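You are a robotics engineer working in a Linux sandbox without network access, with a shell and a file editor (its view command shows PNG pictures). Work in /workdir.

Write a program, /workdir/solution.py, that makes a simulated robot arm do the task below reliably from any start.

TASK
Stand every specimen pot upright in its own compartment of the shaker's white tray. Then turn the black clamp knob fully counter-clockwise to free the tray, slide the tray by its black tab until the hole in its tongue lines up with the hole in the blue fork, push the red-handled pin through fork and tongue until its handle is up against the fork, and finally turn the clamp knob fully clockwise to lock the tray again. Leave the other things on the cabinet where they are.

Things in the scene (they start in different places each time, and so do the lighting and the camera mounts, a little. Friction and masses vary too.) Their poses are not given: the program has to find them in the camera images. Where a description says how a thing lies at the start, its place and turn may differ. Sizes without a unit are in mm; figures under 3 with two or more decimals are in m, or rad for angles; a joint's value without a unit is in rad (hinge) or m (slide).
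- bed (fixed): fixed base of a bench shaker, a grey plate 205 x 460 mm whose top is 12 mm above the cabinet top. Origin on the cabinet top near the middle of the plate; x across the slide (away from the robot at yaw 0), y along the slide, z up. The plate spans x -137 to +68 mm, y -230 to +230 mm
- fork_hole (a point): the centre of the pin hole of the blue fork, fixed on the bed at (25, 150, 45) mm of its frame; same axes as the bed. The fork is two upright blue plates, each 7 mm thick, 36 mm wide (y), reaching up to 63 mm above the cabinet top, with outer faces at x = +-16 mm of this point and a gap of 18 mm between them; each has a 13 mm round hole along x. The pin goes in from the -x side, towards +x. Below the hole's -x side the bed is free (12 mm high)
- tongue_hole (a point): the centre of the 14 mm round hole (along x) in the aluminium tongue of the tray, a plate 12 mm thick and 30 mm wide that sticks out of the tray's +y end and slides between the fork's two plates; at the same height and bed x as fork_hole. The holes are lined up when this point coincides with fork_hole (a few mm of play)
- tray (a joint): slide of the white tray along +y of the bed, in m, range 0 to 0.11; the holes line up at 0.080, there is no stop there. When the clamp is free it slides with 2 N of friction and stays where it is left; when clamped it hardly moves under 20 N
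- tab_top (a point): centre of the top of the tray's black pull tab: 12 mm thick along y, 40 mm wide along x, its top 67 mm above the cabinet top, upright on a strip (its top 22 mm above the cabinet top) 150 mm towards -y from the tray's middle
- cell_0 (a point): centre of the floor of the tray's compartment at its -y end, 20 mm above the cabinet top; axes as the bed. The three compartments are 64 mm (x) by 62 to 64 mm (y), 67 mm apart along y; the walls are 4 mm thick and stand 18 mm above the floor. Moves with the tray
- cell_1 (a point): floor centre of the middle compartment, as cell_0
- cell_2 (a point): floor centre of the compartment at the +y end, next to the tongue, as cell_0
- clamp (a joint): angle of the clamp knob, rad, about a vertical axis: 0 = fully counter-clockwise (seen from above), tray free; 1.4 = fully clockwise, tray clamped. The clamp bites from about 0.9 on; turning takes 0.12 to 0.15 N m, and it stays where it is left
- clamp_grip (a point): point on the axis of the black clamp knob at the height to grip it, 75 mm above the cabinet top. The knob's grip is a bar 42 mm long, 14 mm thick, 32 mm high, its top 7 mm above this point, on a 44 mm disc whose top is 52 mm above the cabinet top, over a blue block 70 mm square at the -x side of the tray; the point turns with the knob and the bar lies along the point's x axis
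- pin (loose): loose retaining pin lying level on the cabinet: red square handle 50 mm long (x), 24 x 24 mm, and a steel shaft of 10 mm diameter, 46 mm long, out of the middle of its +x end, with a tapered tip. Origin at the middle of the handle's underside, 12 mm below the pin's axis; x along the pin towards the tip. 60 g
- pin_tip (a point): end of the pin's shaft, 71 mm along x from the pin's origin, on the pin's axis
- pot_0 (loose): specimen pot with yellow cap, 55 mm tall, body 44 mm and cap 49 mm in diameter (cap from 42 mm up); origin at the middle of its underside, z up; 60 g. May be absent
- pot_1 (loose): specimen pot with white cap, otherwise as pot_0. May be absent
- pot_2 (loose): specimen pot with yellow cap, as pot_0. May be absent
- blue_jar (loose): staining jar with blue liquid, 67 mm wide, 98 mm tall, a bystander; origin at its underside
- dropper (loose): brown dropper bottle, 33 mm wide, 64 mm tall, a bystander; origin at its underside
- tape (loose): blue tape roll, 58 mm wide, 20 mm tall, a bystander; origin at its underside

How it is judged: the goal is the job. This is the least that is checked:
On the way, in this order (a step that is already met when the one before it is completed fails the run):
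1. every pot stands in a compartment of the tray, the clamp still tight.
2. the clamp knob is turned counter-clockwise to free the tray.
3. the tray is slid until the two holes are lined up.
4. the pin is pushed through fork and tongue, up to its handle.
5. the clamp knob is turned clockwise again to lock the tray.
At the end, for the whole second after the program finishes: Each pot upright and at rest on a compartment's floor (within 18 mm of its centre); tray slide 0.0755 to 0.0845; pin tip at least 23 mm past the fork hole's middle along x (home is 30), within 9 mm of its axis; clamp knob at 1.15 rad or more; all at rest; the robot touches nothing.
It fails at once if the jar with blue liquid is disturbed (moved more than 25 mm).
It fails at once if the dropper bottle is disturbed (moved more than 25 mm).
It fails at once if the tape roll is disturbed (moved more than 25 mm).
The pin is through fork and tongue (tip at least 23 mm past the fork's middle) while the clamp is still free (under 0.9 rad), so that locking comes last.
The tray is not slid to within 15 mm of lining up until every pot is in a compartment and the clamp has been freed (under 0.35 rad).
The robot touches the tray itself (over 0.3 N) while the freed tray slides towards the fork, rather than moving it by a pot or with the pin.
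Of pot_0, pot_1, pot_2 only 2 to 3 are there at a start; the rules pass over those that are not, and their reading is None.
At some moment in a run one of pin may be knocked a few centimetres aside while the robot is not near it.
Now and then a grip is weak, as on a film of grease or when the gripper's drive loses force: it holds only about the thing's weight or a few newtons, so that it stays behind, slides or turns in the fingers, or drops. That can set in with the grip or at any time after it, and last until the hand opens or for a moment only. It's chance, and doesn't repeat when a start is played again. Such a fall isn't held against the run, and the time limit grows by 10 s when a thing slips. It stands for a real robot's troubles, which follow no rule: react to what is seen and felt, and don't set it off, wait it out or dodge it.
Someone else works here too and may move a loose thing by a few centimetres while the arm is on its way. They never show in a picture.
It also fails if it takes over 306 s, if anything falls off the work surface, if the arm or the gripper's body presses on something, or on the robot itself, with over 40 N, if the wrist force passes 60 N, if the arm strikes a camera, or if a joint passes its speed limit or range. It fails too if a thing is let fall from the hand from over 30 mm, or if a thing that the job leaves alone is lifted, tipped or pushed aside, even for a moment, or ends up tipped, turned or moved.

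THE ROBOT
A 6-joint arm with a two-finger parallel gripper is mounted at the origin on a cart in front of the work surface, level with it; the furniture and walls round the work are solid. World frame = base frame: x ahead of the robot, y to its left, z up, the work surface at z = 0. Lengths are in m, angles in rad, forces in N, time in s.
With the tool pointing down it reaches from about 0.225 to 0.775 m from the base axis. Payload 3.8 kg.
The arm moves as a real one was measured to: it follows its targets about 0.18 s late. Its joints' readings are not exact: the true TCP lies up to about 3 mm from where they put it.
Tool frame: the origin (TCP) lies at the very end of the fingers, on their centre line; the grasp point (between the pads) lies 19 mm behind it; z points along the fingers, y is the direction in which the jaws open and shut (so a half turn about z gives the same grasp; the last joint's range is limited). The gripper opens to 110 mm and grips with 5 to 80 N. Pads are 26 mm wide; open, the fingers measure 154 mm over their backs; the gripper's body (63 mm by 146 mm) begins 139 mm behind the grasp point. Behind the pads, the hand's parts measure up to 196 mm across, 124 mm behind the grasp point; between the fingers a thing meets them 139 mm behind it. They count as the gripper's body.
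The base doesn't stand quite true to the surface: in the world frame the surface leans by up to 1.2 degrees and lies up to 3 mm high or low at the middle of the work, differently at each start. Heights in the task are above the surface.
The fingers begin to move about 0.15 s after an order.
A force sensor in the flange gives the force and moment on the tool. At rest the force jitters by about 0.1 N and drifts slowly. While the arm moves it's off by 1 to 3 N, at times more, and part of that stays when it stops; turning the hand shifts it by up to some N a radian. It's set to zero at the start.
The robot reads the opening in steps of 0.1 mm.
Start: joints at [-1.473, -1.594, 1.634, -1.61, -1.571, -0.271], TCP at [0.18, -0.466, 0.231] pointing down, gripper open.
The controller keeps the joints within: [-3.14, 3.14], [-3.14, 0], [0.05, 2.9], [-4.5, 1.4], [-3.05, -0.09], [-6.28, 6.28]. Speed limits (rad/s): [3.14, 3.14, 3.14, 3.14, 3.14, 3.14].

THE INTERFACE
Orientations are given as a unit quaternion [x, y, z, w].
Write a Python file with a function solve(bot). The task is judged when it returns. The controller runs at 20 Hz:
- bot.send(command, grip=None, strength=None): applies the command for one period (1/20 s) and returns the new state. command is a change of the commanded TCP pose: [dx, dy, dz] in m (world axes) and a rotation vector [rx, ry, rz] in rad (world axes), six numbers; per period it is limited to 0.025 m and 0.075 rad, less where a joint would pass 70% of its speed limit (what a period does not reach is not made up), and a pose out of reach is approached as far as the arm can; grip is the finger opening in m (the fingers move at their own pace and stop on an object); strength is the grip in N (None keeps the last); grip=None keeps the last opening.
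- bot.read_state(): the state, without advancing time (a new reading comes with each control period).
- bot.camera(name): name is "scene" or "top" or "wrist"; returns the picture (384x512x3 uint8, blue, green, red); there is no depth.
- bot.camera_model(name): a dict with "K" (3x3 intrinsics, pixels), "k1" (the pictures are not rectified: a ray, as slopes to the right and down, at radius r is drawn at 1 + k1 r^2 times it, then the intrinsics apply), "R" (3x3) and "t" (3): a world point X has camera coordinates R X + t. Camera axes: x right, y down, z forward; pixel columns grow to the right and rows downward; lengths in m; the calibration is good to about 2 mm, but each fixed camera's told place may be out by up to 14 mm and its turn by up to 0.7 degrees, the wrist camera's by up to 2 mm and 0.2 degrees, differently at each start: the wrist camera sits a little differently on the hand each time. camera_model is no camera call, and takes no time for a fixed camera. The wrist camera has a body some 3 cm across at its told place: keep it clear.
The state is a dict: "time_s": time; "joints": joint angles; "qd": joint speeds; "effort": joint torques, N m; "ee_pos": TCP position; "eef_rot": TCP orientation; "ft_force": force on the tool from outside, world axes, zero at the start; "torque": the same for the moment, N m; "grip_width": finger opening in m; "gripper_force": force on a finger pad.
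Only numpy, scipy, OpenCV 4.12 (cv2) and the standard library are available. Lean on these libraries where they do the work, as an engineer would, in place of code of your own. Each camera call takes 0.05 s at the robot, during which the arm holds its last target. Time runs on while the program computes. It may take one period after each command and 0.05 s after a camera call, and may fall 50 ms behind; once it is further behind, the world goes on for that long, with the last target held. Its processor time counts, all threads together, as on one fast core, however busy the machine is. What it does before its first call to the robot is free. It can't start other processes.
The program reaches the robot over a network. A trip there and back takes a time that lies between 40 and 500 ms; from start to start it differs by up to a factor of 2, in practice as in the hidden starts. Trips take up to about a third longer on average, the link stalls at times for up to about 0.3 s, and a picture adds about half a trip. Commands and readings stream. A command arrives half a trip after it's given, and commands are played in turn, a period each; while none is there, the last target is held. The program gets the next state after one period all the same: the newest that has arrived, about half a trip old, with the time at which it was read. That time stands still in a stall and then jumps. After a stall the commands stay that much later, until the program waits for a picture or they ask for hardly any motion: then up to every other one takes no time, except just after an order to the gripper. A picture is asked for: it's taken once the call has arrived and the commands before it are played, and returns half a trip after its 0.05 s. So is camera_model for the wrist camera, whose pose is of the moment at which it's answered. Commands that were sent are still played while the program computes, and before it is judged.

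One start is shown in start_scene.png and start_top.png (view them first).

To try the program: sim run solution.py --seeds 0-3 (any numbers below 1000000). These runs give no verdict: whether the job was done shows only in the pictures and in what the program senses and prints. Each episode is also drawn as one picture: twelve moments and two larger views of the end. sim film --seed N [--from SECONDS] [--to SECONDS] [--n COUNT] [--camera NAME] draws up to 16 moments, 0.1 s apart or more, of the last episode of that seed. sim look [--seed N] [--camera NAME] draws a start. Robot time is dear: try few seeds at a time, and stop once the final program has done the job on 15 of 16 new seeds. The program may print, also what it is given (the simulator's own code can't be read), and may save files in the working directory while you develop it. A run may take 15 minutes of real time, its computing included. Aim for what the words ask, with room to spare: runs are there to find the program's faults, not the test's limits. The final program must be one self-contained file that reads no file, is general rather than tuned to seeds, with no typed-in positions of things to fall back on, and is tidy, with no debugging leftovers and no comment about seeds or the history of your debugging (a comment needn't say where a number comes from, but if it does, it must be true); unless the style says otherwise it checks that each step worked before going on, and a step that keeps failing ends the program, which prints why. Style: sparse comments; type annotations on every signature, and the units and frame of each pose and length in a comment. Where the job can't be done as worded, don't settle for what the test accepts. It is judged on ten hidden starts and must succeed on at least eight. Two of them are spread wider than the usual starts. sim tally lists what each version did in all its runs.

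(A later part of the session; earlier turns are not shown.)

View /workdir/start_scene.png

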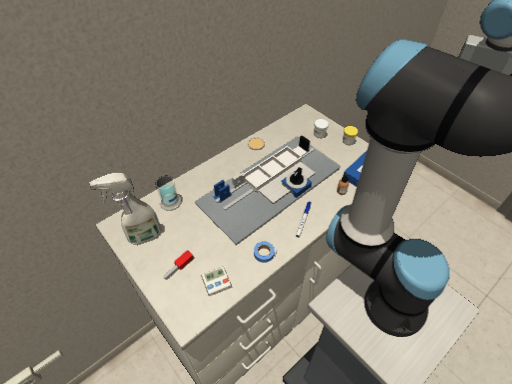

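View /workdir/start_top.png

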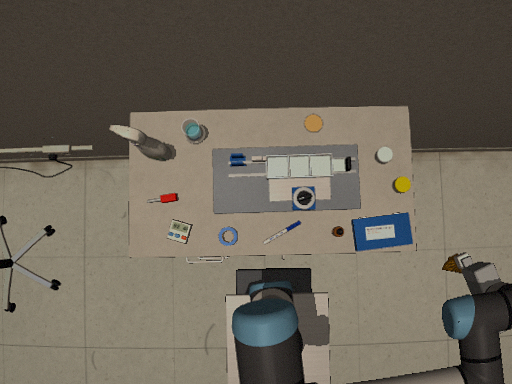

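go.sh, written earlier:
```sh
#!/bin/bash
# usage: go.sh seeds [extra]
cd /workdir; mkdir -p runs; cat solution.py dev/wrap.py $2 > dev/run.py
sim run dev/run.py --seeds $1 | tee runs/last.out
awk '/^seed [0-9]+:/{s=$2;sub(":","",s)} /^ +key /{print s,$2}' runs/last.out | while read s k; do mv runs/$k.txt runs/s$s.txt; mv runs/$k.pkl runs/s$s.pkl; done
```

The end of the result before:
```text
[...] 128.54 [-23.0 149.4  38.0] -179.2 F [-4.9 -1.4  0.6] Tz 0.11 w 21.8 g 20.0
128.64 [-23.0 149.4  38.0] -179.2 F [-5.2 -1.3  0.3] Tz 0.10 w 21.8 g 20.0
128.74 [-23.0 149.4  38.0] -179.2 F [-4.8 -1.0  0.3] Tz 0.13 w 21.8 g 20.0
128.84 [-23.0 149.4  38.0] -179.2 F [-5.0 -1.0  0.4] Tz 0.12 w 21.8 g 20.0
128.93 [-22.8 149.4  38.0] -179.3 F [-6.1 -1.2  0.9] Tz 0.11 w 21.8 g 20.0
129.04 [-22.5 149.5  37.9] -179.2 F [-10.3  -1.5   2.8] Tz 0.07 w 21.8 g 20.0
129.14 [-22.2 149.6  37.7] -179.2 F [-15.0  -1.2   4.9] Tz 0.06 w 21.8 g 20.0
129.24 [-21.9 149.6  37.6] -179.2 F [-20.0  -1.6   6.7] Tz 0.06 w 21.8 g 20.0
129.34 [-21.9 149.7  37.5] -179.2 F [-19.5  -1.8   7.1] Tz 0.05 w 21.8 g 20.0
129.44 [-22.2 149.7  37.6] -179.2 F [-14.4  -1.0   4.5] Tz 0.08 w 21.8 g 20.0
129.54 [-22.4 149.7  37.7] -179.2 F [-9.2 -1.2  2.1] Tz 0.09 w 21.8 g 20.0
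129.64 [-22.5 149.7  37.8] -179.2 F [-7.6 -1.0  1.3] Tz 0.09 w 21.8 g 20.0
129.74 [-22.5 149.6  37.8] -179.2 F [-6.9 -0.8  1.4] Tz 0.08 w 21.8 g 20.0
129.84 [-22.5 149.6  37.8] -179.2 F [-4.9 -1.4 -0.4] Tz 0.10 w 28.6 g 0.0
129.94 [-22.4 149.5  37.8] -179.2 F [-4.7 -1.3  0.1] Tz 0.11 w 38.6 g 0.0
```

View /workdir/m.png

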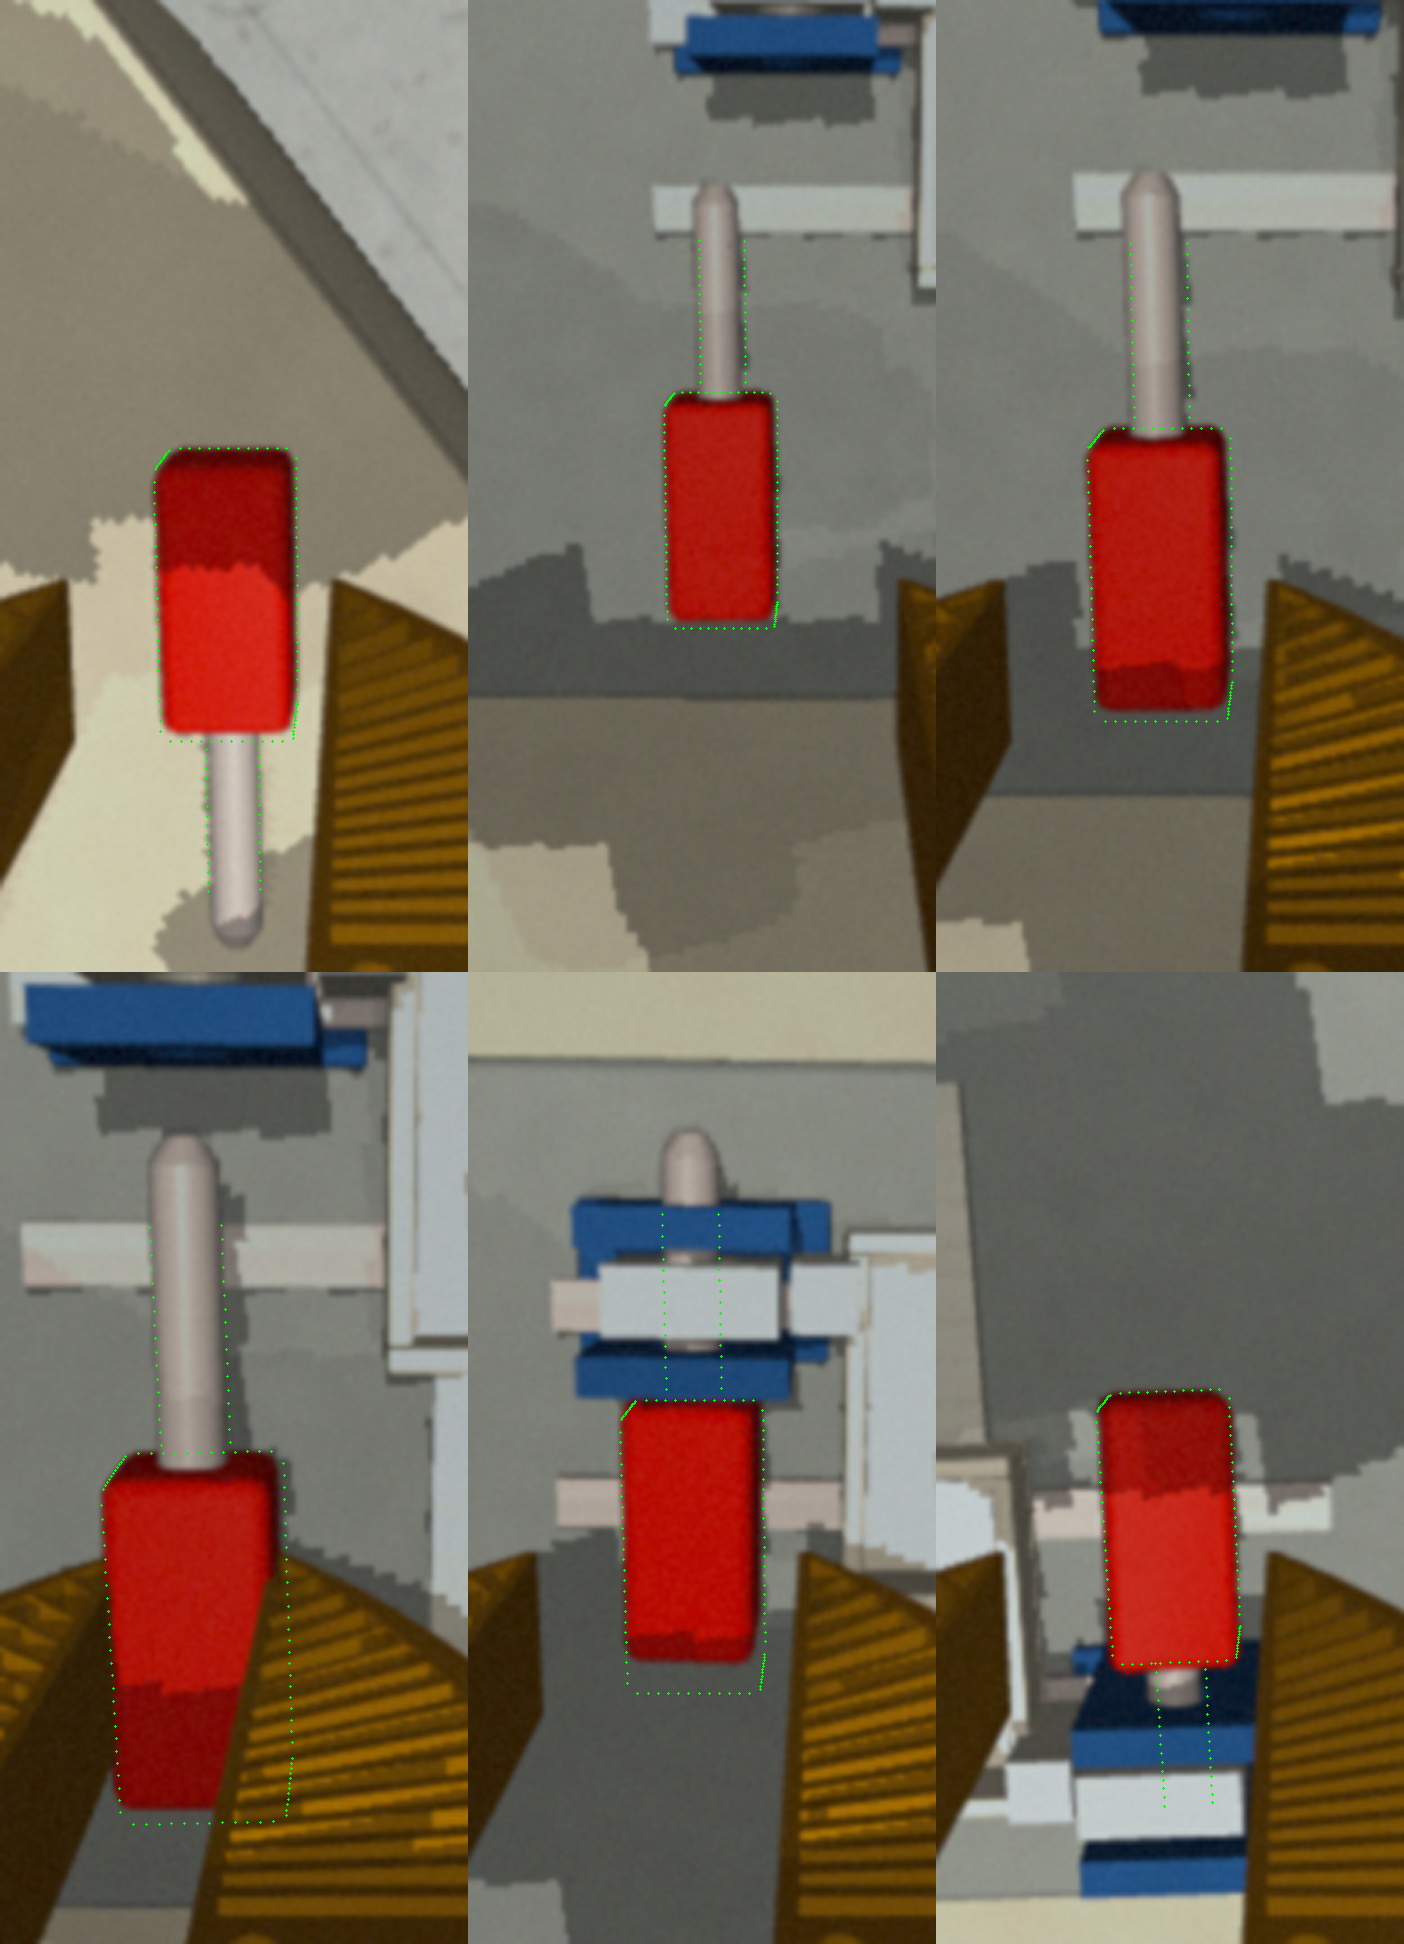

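```bash
cd /workdir; python3 - <<'E'
s=open('solution.py').read()
def rep(a,b,n=1):
    global s
    assert s.count(a)>=1,a
    s=s.replace(a,b)
def between(a,b,new):
    global s
    i=s.index(a);j=s.index(b,i);s=s[:i]+new+s[j:]
between("def pin_outline","def find_edges",'''def pin_outline(pin: Array) -> Callable[[Array], Array]:
    """Outline of a pin at about the pose `pin`, less what the fork hides."""
    rounded = HANDLE + 0.7 * MM * np.array([1, -1, 1, -1, 1, -1])

    def outline(eye: Array) -> Array:
        shaft = cylinder_sides(MM * np.array([27, 0, 12]), MM * np.array([64, 0, 12]), 4.8 * MM, eye)
        edges = np.vstack([box_silhouette(rounded, eye), shaft[in_sight(shaft, HANDLE[None], eye)]])
        return edges[in_sight(apply(pin, edges[:, :3]), FORK_BOX[None], apply(pin, eye))]

    return outline


''')
between("def unhidden","def shaker_outline",'''def in_sight(points: Array, boxes: Array, eye: Array) -> Array:
    """For each point, whether its line of sight passes through none of the boxes."""
    points = points[:, None, :3]
    sight = eye - points + 1e-9
    low, high = (boxes[:, 0::2] - points) / sight, (boxes[:, 1::2] - points) / sight
    enter = np.maximum(np.minimum(low, high).max(axis=-1), 1e-3)
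    return (enter >= np.maximum(low, high).min(axis=-1)).all(axis=1)


''')
rep("lambda eye: unhidden(edges, boxes, eye)","lambda eye: edges[in_sight(edges, boxes, eye)]")
rep("in_sight = sum(match[3] for match in matches)","visible = sum(match[3] for match in matches)")
rep("max(in_sight, 20)","max(visible, 20)")
rep("KNOB_BOX = ","FORK_BOX = MM * np.array([7, 43, 132, 168, 12, 63])\nKNOB_BOX = ")
between("def find_pin(","def knob_angle",'''def in_fork(pin: Array) -> bool:
    """Whether the shaft, seen from above, reaches into the fork along its hole."""
    tip = apply(pin, PIN_TIP)
    return faces_fork(pin) and tip[0] > FORK_FACE + 5 * MM and abs(tip[1] - FORK_HOLE[1]) < 0.008


def faces_fork(pin: Array) -> bool:
    """Whether the pin is over the bed in front of the fork, its tip towards it."""
    return abs(yaw_of(pin)) < 0.5 and bool(inside(APRON, pin[:3, 3]))


def pin_height(pin: Array) -> float:
    """z of the pin's origin, from what it rests on at this place."""
    return PIN_HOME[2] if in_fork(pin) else BED_TOP * inside(PLATE, pin[:3, 3])


def fit_pin(views: Sequence[View], pin: Array) -> Fit:
    return fit_edges(views, pin_outline(pin), pin, (0.005, 0.005, 0, 0, 0, 0.1), (7, 4, 2))


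def find_pin(view: View, near: Array) -> Fit | None:
    """The pin near a point; its shaft tells which way it points."""
    rough, score = match_pin(view, near, (0.11, 0.11))
    if score < 0.35:
        return None
    top, fits = rough[:3, 3] + (0, 0, HANDLE[5]), []
    for turn in (0, np.pi):
        pin = rough @ flat_pose((0, 0, 0), turn)
        rise = pin_height(pin) - pin[2, 3]
        sight = view.eye() - top
        fits.append(fit_pin([view], shifted(pin, *sight * rise / sight[2])))
    return max(fits, key=lambda fit: fit.support)


''')
between("def faces_fork(pin: Array) -> bool:\n    \"\"\"Whether the pin is over the bed in front of the fork, its tip towards it.\"\"\"\n    return abs(yaw_of(pin)) < 0.5 and bool(inside(APRON, pin[:3, 3]))\n\n\ndef solve","def solve","")
between("        return self.holds(width)\n","    def look",'''        return self.holds(width) and self.firm()

    def holds(self, width: float) -> bool:
        """Whether a thing of this width is between the pads, which give by a few mm."""
        return -8 * MM < self.width - width < 4 * MM

    def firm(self) -> bool:
        return self.state["gripper_force"] > 0.7 * STRENGTH

    def lift(self, height: float, width: float) -> bool:
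        """Raise the gripped thing until the TCP is at `height`; put it back if the grip gives."""
        start = self.pose
        self.move(shifted(start, dz=height - start[2, 3]), speed=0.15)
        if self.holds(width) and not self.firm():
            self.move(start, speed=0.06, limit=5)
            return False
        return self.holds(width)

''')
rep("def grasp(self, width: float, strength: float)","def grasp(self, width: float)");rep("strength=strength","strength=STRENGTH")
rep("True if they stop on a thing of the given width","True if they grip a thing of the given width firmly")
rep(", 20):","):");rep("grasp(0.014, 20)","grasp(0.014)")
rep("TRIES = 5","STRENGTH = 20.0  # N\nTRIES = 6")
between("        if arm.move(grip, speed=0.06, limit=8) and arm.grasp(2 * CAP","        arm.open(POT_OPENING)\n        return False",'''        if (arm.move(grip, speed=0.05, limit=6) and arm.take(2 * CAP_RADIUS, POT_OPENING)
                and arm.lift(CARRY_HEIGHT + POT_GRIP, 2 * CAP_RADIUS)):
            return True
''')
rep("    def holds(self",'''    def take(self, width: float, opening: float) -> bool:
        """Grasp, and grasp again from `opening` while the grip feels weak."""
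        for _ in range(3):
            if self.grasp(width):
                return True
            if not self.holds(width):
                break
            self.open(opening)
        return False

    def holds(self''')
rep("                arm.grasp(0.014)\n                arm.move(hand_pose(grip, FREE_YAW - past_stop), spin=0.6, limit=30)\n                angle = goal\n","                if arm.take(0.014, 0.03):\n                    arm.move(hand_pose(grip, FREE_YAW - past_stop), spin=0.6, limit=30)\n                    angle = goal\n")
rep("arm.grasp(0.012)","arm.take(0.012, 0.036)")
rep("bias = 0.0\n","bias = 0.6 * MM  # the pads give under the tray's friction\n")
between("    def approach_pin","    def stage_pin",'''    def approach_pin(self, pin: Array) -> Array | None:
        """Hover over the pin expected at `pin` until two pictures agree on its pose."""
        arm = self.arm
        low = False
        for _ in range(6):
            hover = shifted(self.pin_grip(pin), dz=0.05 if low else TRAVEL_HEIGHT)
            if not low or abs(wrap(yaw_of(hover) - yaw_of(arm.pose))) > 0.2:
                arm.travel(shifted(self.pin_grip(pin), dz=TRAVEL_HEIGHT))
            arm.open(PIN_OPENING if low else 0.07)
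            if low:
                arm.move(hover)
            fit = find_pin(arm.look(), pin[:3, 3])
            if fit is None or fit.support < 0.45:
                if not low:
                    return None
                low = False
                continue
            if low and np.linalg.norm(apply(pin, PIN_TIP) - apply(fit.pose, PIN_TIP)) < 0.008:
                return fit.pose
            pin, low = fit.pose, not low
        return None

    def insert_pin(self) -> None:
        arm = self.arm
        expected = None
        lifts = iter(MM * np.array([0, 0, 1.5, -1.5]))
        for _ in range(2 * TRIES):
            pin = self.approach_pin(self.search_pin() if expected is None else expected)
            expected = pin
            if pin is None:
                continue
            if in_fork(pin) and pin[0, 3] > PIN_HOME[0] - 2.5 * MM:
                return
            if not arm.move(self.pin_grip(pin), speed=0.04, limit=6):
                arm.move(shifted(arm.pose, dz=3 * MM))
            if arm.take(0.024, PIN_OPENING):
                if in_fork(pin):
                    expected = self.push_pin(PIN_HOME[0] - pin[0, 3])
                elif faces_fork(pin) and pin[0, 3] < PIN_STAGE[0] + 0.015:
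                    expected = self.thread_pin(pin, next(lifts, 0.0))
                else:
                    expected = self.stage_pin(pin)
            arm.open(PIN_OPENING)
        raise Failure("the pin does not go through fork and tongue")

''')
rep('''        arm.move(shifted(arm.pose, dz=TRAVEL_HEIGHT - arm.pose[2, 3]), speed=0.15)
        if not arm.holds(0.024):
''','''        if not arm.lift(TRAVEL_HEIGHT, 0.024):
''')
rep("fit_edges([view], pin_outline, ready,","fit_edges([view], pin_outline(ready), ready,")
rep("if arm.holds(0.024) and held.support > 0.5","if arm.holds(0.024) and arm.firm() and held.support > 0.4")
rep("depth + 2 * MM), speed=0.01, limit=8","depth + 3 * MM), speed=0.008, limit=6")
open('solution.py','w').write(s)
E
dev/go.sh 6,24,16; for s in 6 24 16; do grep -v -E "find_caps|jaw" runs/s$s.txt; done; python3 dev/gr.py 6 24 16
```

```text
seed 6: ran (154.56 s, 2.24 s of it while the program computed)
  peaks (forces smoothed over 0.04 s; joint_speed as a share of its limit): {'wrist_N': 20.7, 'joint_speed': 0.35}; upsets: ['pin knocked at 8.0 s']
  printed:
    Done: pots loaded, tray slid home, pinned and clamped
    key 0.021901
seed 24: ran (141.56 s, 2.23 s of it while the program computed)
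  peaks (forces smoothed over 0.04 s; joint_speed as a share of its limit): {'wrist_N': 22.02, 'joint_speed': 0.41}; upsets: ['pot_0 was moved 35 mm at 12.5 s', 'pin knocked at 41.8 s']
  printed:
    Done: pots loaded, tray slid home, pinned and clamped
    key 0.072023
seed 16: ran (146.13 s, 2.34 s of it while the program computed)
  peaks (forces smoothed over 0.04 s; joint_speed as a share of its limit): {'wrist_N': 28.0, 'joint_speed': 0.35}; upsets: ['pot_0 was moved 20 mm at 11.1 s']
  printed:
    Done: pots loaded, tray slid home, pinned and clamped
    key 0.043616
seed 6 drawn, picture: /workdir/pics/film_33_6.png
seed 16 drawn, picture: /workdir/pics/film_33_16.png
seed 24 drawn, picture: /workdir/pics/film_33_24.png
3 run
   0.0 match_tray -> -0.0200
survey Fit(<[-2.4  2.3  2.3] y-0.7 p1.1> sl -0.4 sup 0.91) mount [ 2.4  1.3 -0.3]
  11.6 find_wall -> 0.7351
  18.3 grasp -> True w=45.4 at <[  76.9 -297.1   28. ] y-90.0 p-0.0>
  19.6 pick_pot -> True
  25.0 move -> False w=45.4 at <[ 0.2 50.2 48.3] y-90.0 p0.0>
  25.4 place_pot -> None
  27.8 cell_filled -> True
  34.2 grasp -> True w=45.3 at <[ -21.5 -328.1   28. ] y-90.0 p-0.0>
  35.6 pick_pot -> True
  41.9 move -> False w=45.3 at <[  0.4 -16.8  48.8] y-90.0 p-0.0>
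  42.3 place_pot -> None
  44.8 cell_filled -> True
  51.1 grasp -> True w=44.9 at <[  84.2 -371.6   28. ] y-90.0 p-0.0>
  52.5 pick_pot -> True
  57.5 move -> False w=44.9 at <[  0.3 -83.9  47.8] y-90.0 p-0.0>
  57.8 place_pot -> None
  60.2 cell_filled -> True
  64.7 sight -> [[-100.   -50.6    0. ], -0.0162]
  64.7 knob_angle -> 1.3572
  67.5 grasp -> True w=12.4 at <[-100.   -50.6   58. ] y102.2 p0.0>
  74.1 sight -> [[-99.8 -50.1   0. ], -0.0166]
  74.1 knob_angle -> -0.0003
  74.1 turn_knob -> None
  75.8 match_tray -> -0.0150
  75.8 sight -> [[   0.1 -164.9   44. ], -0.0168]
  78.6 grasp -> True w=10.3 at <[   0.1 -166.7   44. ] y-180.0 p0.0>
  84.4 sight -> [[ 24.9 150.2  45. ], 0.0197]
  84.4 tray_shortfall -> 0.0003
  88.2 search_pin -> <[-126.  366.    0.] y150.0 p-0.0>
  92.4 find_pin -> Fit(<[-123.2  363.2    0. ] y-31.3 p-0.0> sl 0.0 sup 0.80)
  94.1 find_pin -> Fit(<[-123.4  363.5    0. ] y-31.2 p-0.0> sl 0.0 sup 0.84)
  94.1 approach_pin -> <[-123.4  363.5    0. ] y-31.2 p-0.0>
  96.5 grasp -> True w=22.2 at <[-125.2  364.5    5. ] y-31.2 p-0.0>
 103.8 stage_pin -> <[-85. 165.  12.] y0.0 p-0.0>
 109.5 find_pin -> Fit(<[-85.1 164.4  12. ] y-0.0 p-0.0> sl 0.0 sup 0.88)
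 111.2 find_pin -> Fit(<[-84.9 164.5  12. ] y0.1 p-0.0> sl 0.0 sup 0.79)
 111.2 approach_pin -> <[-84.9 164.5  12. ] y0.1 p-0.0>
 113.6 grasp -> True w=22.1 at <[-86.9 164.5  17. ] y-179.9 p0.0>
 115.2 sight -> [[ 25.4 150.1  45. ], 0.0196]
 122.6 move -> False w=22.1 at <[-18.  149.1  37.4] y-180.0 p-0.1>
 122.6 thread_pin -> <[-16. 150.  33.] y0.0 p-0.0>
 125.3 find_pin -> Fit(<[-22.6 151.9  12. ] y-178.3 p-0.0> sl 0.0 sup 0.62)
 130.9 find_pin -> Fit(<[-13.9 147.5  12. ] y-0.3 p-0.0> sl 0.0 sup 0.62)
 136.2 find_pin -> Fit(<[-23.  152.4  12. ] y1.7 p-0.0> sl 0.0 sup 0.92)
 137.9 find_pin -> Fit(<[-15.8 149.4  33. ] y-1.5 p-0.0> sl 0.0 sup 0.54)
 140.2 find_pin -> Fit(<[-16.4 149.7  33. ] y1.3 p-0.0> sl 0.0 sup 0.64)
 141.9 find_pin -> Fit(<[-15.8 149.1  33. ] y-1.2 p-0.0> sl 0.0 sup 0.57)
 141.9 approach_pin -> <[-15.8 149.1  33. ] y-1.2 p-0.0>
 144.5 sight -> [[-99.8 -50.3   0. ], 0.0199]
 144.5 knob_angle -> -0.0063
 147.3 grasp -> True w=12.4 at <[-99.8 -50.1  58. ] y-179.6 p0.0>
 152.9 sight -> [[-100.   -50.5    0. ], 0.0199]
 152.9 knob_angle -> 1.3953
 152.9 turn_knob -> None
   0.0 match_tray -> -0.0310
survey Fit(<[  9.8 -20.6  -0.5] y-0.3 p-0.3> sl 0.3 sup 0.91) mount [ 0.2 -0.7 -0. ]
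  11.4 find_wall -> 0.7353
  17.7 grasp -> True w=45.1 at <[  70.5 -288.8   28. ] y65.0 p0.0>
  19.0 pick_pot -> True
  24.4 move -> False w=45.1 at <[ 0.2 35.2 47.5] y90.0 p0.0>
  24.8 place_pot -> None
  27.3 cell_filled -> True
  34.0 grasp -> False w=46.4 at <[-109.7 -285.3   28. ] y20.0 p0.0>
  35.0 grasp -> True w=43.5 at <[-109.7 -285.3   28. ] y20.0 p-0.0>
  36.4 pick_pot -> True
  42.6 move -> False w=43.6 at <[  0.4 -31.9  49. ] y90.0 p0.0>
  43.0 place_pot -> None
  45.5 cell_filled -> True
  53.5 grasp -> True w=43.7 at <[ -26.4 -342.3   28. ] y-90.0 p-0.0>
  54.9 pick_pot -> True
  59.7 move -> False w=43.7 at <[  0.3 -98.9  48. ] y-90.0 p-0.0>
  60.1 place_pot -> None
  62.5 cell_filled -> True
  67.0 sight -> [[-100.3  -51.1    0. ], -0.0317]
  67.0 knob_angle -> 1.3264
  69.9 grasp -> True w=12.6 at <[-100.   -51.    58.1] y104.0 p-0.0>
  76.6 sight -> [[-99.9 -49.8   0. ], -0.0317]
  76.6 knob_angle -> -0.0006
  76.6 turn_knob -> None
  78.3 match_tray -> -0.0300
  78.3 sight -> [[  -0.  -179.9   44. ], -0.0318]
  81.2 grasp -> True w=10.5 at <[  -0.  -181.7   44. ] y-180.0 p-0.0>
  87.4 sight -> [[ 24.9 150.   45. ], 0.0196]
  87.4 tray_shortfall -> 0.0004
  91.3 search_pin -> <[-66. 362.   0.] y84.0 p-0.0>
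  95.4 find_pin -> Fit(<[-63.7 362.8   0. ] y-95.9 p-0.0> sl 0.0 sup 0.94)
  97.2 find_pin -> Fit(<[-63.5 364.    0. ] y-96.0 p-0.0> sl 0.0 sup 0.74)
  97.2 approach_pin -> <[-63.5 364.    0. ] y-96.0 p-0.0>
  99.7 grasp -> True w=22.2 at <[-63.3 366.    5. ] y84.0 p-0.0>
 108.0 stage_pin -> <[-85. 165.  12.] y0.0 p-0.0>
 110.8 find_pin -> Fit(<[-83.6 164.3  12. ] y-0.7 p-0.0> sl 0.0 sup 0.80)
 112.6 find_pin -> Fit(<[-83.5 164.5  12. ] y-0.8 p-0.0> sl 0.0 sup 0.90)
 112.6 approach_pin -> <[-83.5 164.5  12. ] y-0.8 p-0.0>
 115.0 grasp -> True w=22.2 at <[-85.5 164.5  17. ] y179.2 p0.0>
 116.6 sight -> [[ 25.2 150.   45. ], 0.0196]
 124.1 move -> False w=22.2 at <[-17.8 150.4  37.3] y180.0 p-0.2>
 124.1 thread_pin -> <[-16. 150.  33.] y0.0 p-0.0>
 126.9 find_pin -> Fit(<[-16.3 149.2  33. ] y0.6 p-0.0> sl 0.0 sup 0.99)
 128.7 find_pin -> Fit(<[-15.9 149.2  33. ] y0.9 p-0.0> sl 0.0 sup 0.97)
 128.7 approach_pin -> <[-15.9 149.2  33. ] y0.9 p-0.0>
 131.3 sight -> [[-99.9 -50.    0. ], 0.0196]
 131.3 knob_angle -> -0.0032
 134.2 grasp -> True w=12.6 at <[-99.9 -49.7  58. ] y-179.8 p0.0>
 139.9 sight -> [[-100.3  -51.6    0. ], 0.0211]
 139.9 knob_angle -> 1.4034
 139.9 turn_knob -> None
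   0.0 match_tray -> -0.0310
survey Fit(<[5.3 9.6 3.2] y-0.4 p0.5> sl -0.3 sup 0.90) mount [ 1.5  2.4 -0.3]
  11.8 find_wall -> 0.7354
  20.3 grasp -> True w=44.7 at <[  99.7 -292.5   28. ] y30.0 p-0.0>
  21.7 pick_pot -> True
  27.1 move -> False w=44.7 at <[ 0.3 38.1 47.6] y90.0 p-0.0>
  27.4 place_pot -> None
  30.0 cell_filled -> True
  36.6 grasp -> True w=44.6 at <[-140.5 -321.2   28. ] y5.0 p0.0>
  38.0 pick_pot -> True
  43.4 move -> False w=44.6 at <[  0.1 -29.   49.3] y90.0 p0.0>
  43.8 place_pot -> None
  46.4 cell_filled -> True
  54.5 grasp -> True w=44.9 at <[ -51.9 -402.4   28. ] y-90.0 p-0.0>
  55.9 pick_pot -> True
  61.1 move -> False w=44.9 at <[  0.1 -96.1  48.6] y-90.0 p-0.0>
  61.5 place_pot -> None
  64.0 cell_filled -> True
  68.5 sight -> [[-100.   -50.6    0. ], -0.0285]
  68.5 knob_angle -> 1.2520
  71.5 grasp -> True w=12.4 at <[-100.   -50.6   58. ] y108.3 p0.0>
  78.1 sight -> [[-99.8 -50.1   0. ], -0.0287]
  78.1 knob_angle -> 0.0043
  78.1 turn_knob -> None
  79.9 match_tray -> -0.0260
  79.9 sight -> [[  -0.  -175.9   44. ], -0.0289]
  82.8 grasp -> True w=10.5 at <[  -0.  -178.8   44. ] y-180.0 p0.0>
  88.9 sight -> [[ 25.  150.2  45. ], 0.0196]
  88.9 tray_shortfall -> 0.0004
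  92.8 search_pin -> <[-80. 416.   0.] y162.0 p-0.0>
  97.2 find_pin -> Fit(<[-79.1 415.9   0. ] y-15.0 p-0.0> sl 0.0 sup 0.76)
  99.2 find_pin -> Fit(<[-79.3 416.    0. ] y-15.1 p-0.0> sl 0.0 sup 0.71)
  99.2 approach_pin -> <[-79.3 416.    0. ] y-15.1 p-0.0>
 101.7 grasp -> True w=22.2 at <[-81.2 416.5   5. ] y-15.1 p-0.0>
 109.0 stage_pin -> <[-85. 165.  12.] y0.0 p-0.0>
 115.0 find_pin -> Fit(<[-85.2 164.6  12. ] y-0.1 p-0.0> sl 0.0 sup 0.81)
 116.8 find_pin -> Fit(<[-84.9 164.7  12. ] y0.1 p-0.0> sl 0.0 sup 0.82)
 116.8 approach_pin -> <[-84.9 164.7  12. ] y0.1 p-0.0>
 119.3 grasp -> True w=22.2 at <[-86.9 164.7  17. ] y-179.9 p0.0>
 120.9 sight -> [[ 25.5 150.1  45. ], 0.0197]
 128.3 move -> False w=22.1 at <[-17.8 150.   37.3] y-180.0 p-0.2>
 128.3 thread_pin -> <[-16. 150.  33.] y0.0 p-0.0>
 131.2 find_pin -> Fit(<[-16.3 149.7  33. ] y-0.6 p-0.0> sl 0.0 sup 0.96)
 133.1 find_pin -> Fit(<[-15.6 149.6  33. ] y-0.1 p-0.0> sl 0.0 sup 0.97)
 133.1 approach_pin -> <[-15.6 149.6  33. ] y-0.1 p-0.0>
 135.8 sight -> [[-99.8 -50.2   0. ], 0.0197]
 135.8 knob_angle -> 0.0020
 138.7 grasp -> True w=12.4 at <[-99.8 -49.9  58. ] y179.9 p0.0>
 144.5 sight -> [[-100.   -50.5    0. ], 0.0201]
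 144.5 knob_angle -> 1.4075
 144.5 turn_knob -> None
6 17.93:47.1/2.6 17.98:45.4/19.8 25.28:52.2/0.0
 33.87:47.1/1.9 33.92:45.3/19.9 42.17:52.0/0.0
 50.76:47.1/0.7 50.81:44.9/20.0 57.71:51.8/0.0
 67.21:12.4/20.1 72.11:19.7/0.0
 78.29:10.3/20.0 81.39:17.2/0.0
 96.18:22.2/20.0 104.03:27.0/0.0
 113.28:22.1/20.0 122.83:29.0/0.0
 147.03:12.4/20.1 150.93:19.6/0.0

24 17.38:45.1/20.0 24.68:51.9/0.0
 33.40:44.6/20.0 33.55:44.3/10.8 33.60:46.1/2.3 34.20:49.4/0.0
 34.70:43.5/20.0 42.90:46.6/0.8 42.95:56.3/0.0
 53.21:43.7/20.0 59.96:46.8/1.4 60.01:56.3/0.0
 69.62:12.6/20.0 74.47:15.7/0.8 74.53:29.7/0.0
 80.89:10.5/20.0 84.39:13.5/0.0
 99.30:23.0/9.0 99.35:22.2/20.0 108.20:25.4/0.0
 114.67:23.0/8.3 114.72:22.2/20.0 124.33:25.3/0.0
 133.93:12.6/20.0 137.82:15.6/0.0

16 20.00:44.7/19.8 27.30:45.3/8.0 27.35:54.6/0.0
 36.26:44.6/19.8 43.66:49.4/0.0
 54.17:44.9/19.8 61.32:45.4/9.1 61.37:54.8/0.0
 71.19:12.4/20.0 75.94:13.5/8.2 75.99:24.6/0.0
 82.46:10.5/20.9 85.86:11.0/10.8 85.91:22.1/0.0
 101.38:22.2/20.0 109.33:25.4/0.0
 118.98:22.2/20.0 128.57:22.8/11.6 128.62:32.3/0.0
 138.43:12.4/20.0 142.38:13.4/8.7 142.43:24.3/0.0
```

View /workdir/pics/film_33_16.png

```bash
cd /workdir; python3 dev/show.py 6 122 143; cat > dev/pk.py <<'E'
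import sys,pickle,numpy as np
for n in sys.argv[1:]:
    d=pickle.load(open(f'/workdir/runs/s{n}.pkl','rb'));t=np.array([s['time_s'] for s in d['log']]);F=np.array([s['ft_force'] for s in d['log']])
    m=np.linalg.norm(F[20:]-F[:-20],axis=1);out=[]
    while m.max()>9:
        i=m.argmax();out.append((round(t[i+20],1),round(m[i])));m[max(0,i-40):i+40]=0
    print(n,[(float(a),b) for a,b in sorted(out)])
E
python3 dev/pk.py 6 24 16
```

View /workdir/m.png

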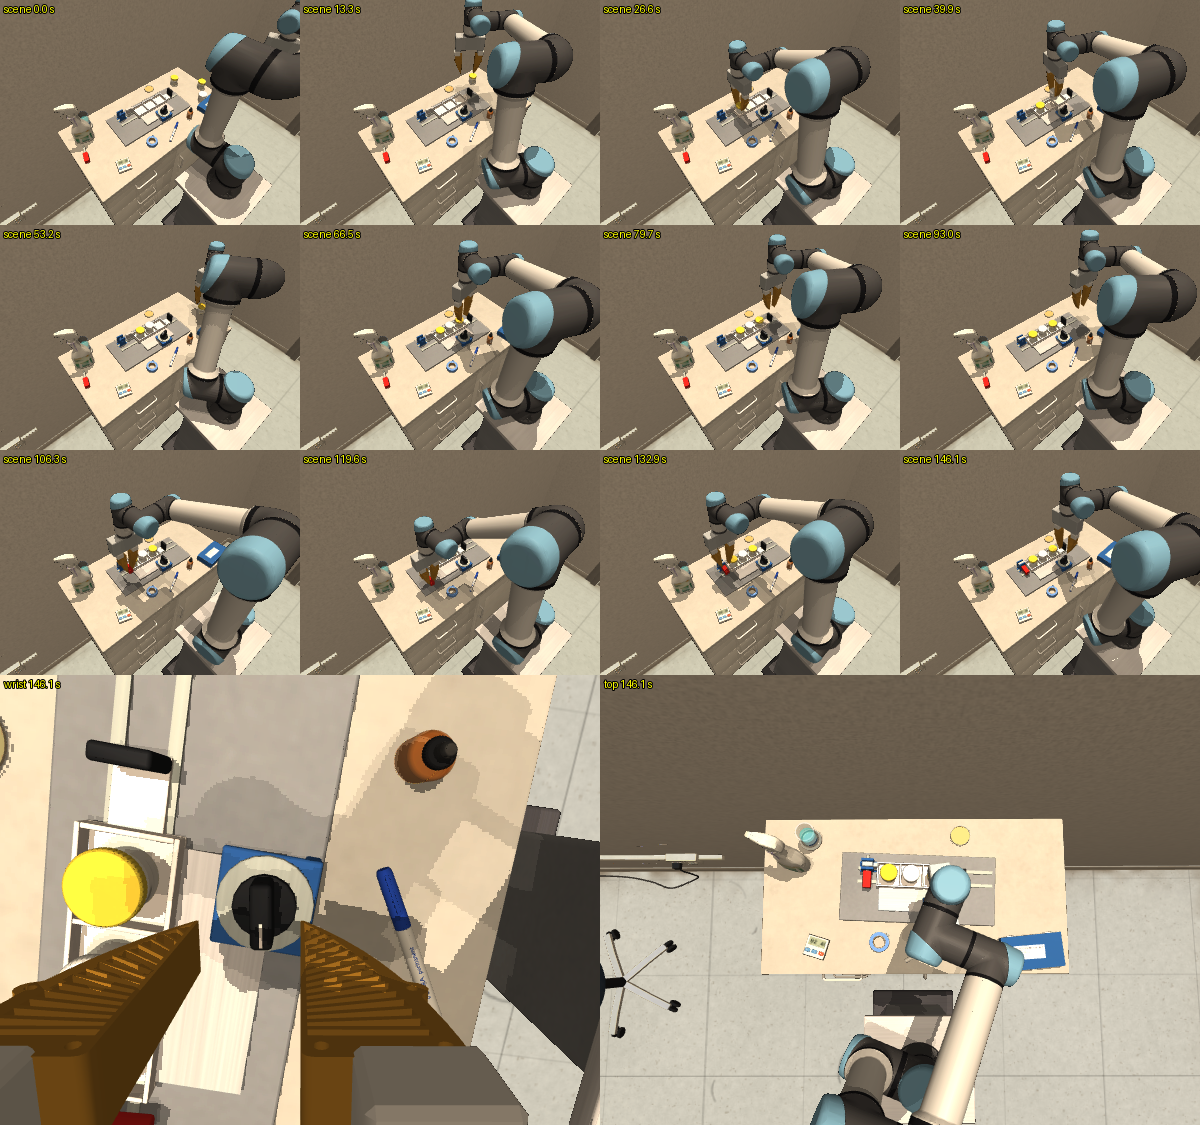

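```text
6 [(24.5, 17), (40.3, 22), (58.2, 14), (121.0, 13)]
24 [(25.1, 11), (41.0, 23), (59.5, 15), (74.5, 14), (122.5, 13)]
16 [(27.8, 14), (44.0, 29), (60.7, 21), (126.8, 15)]
```

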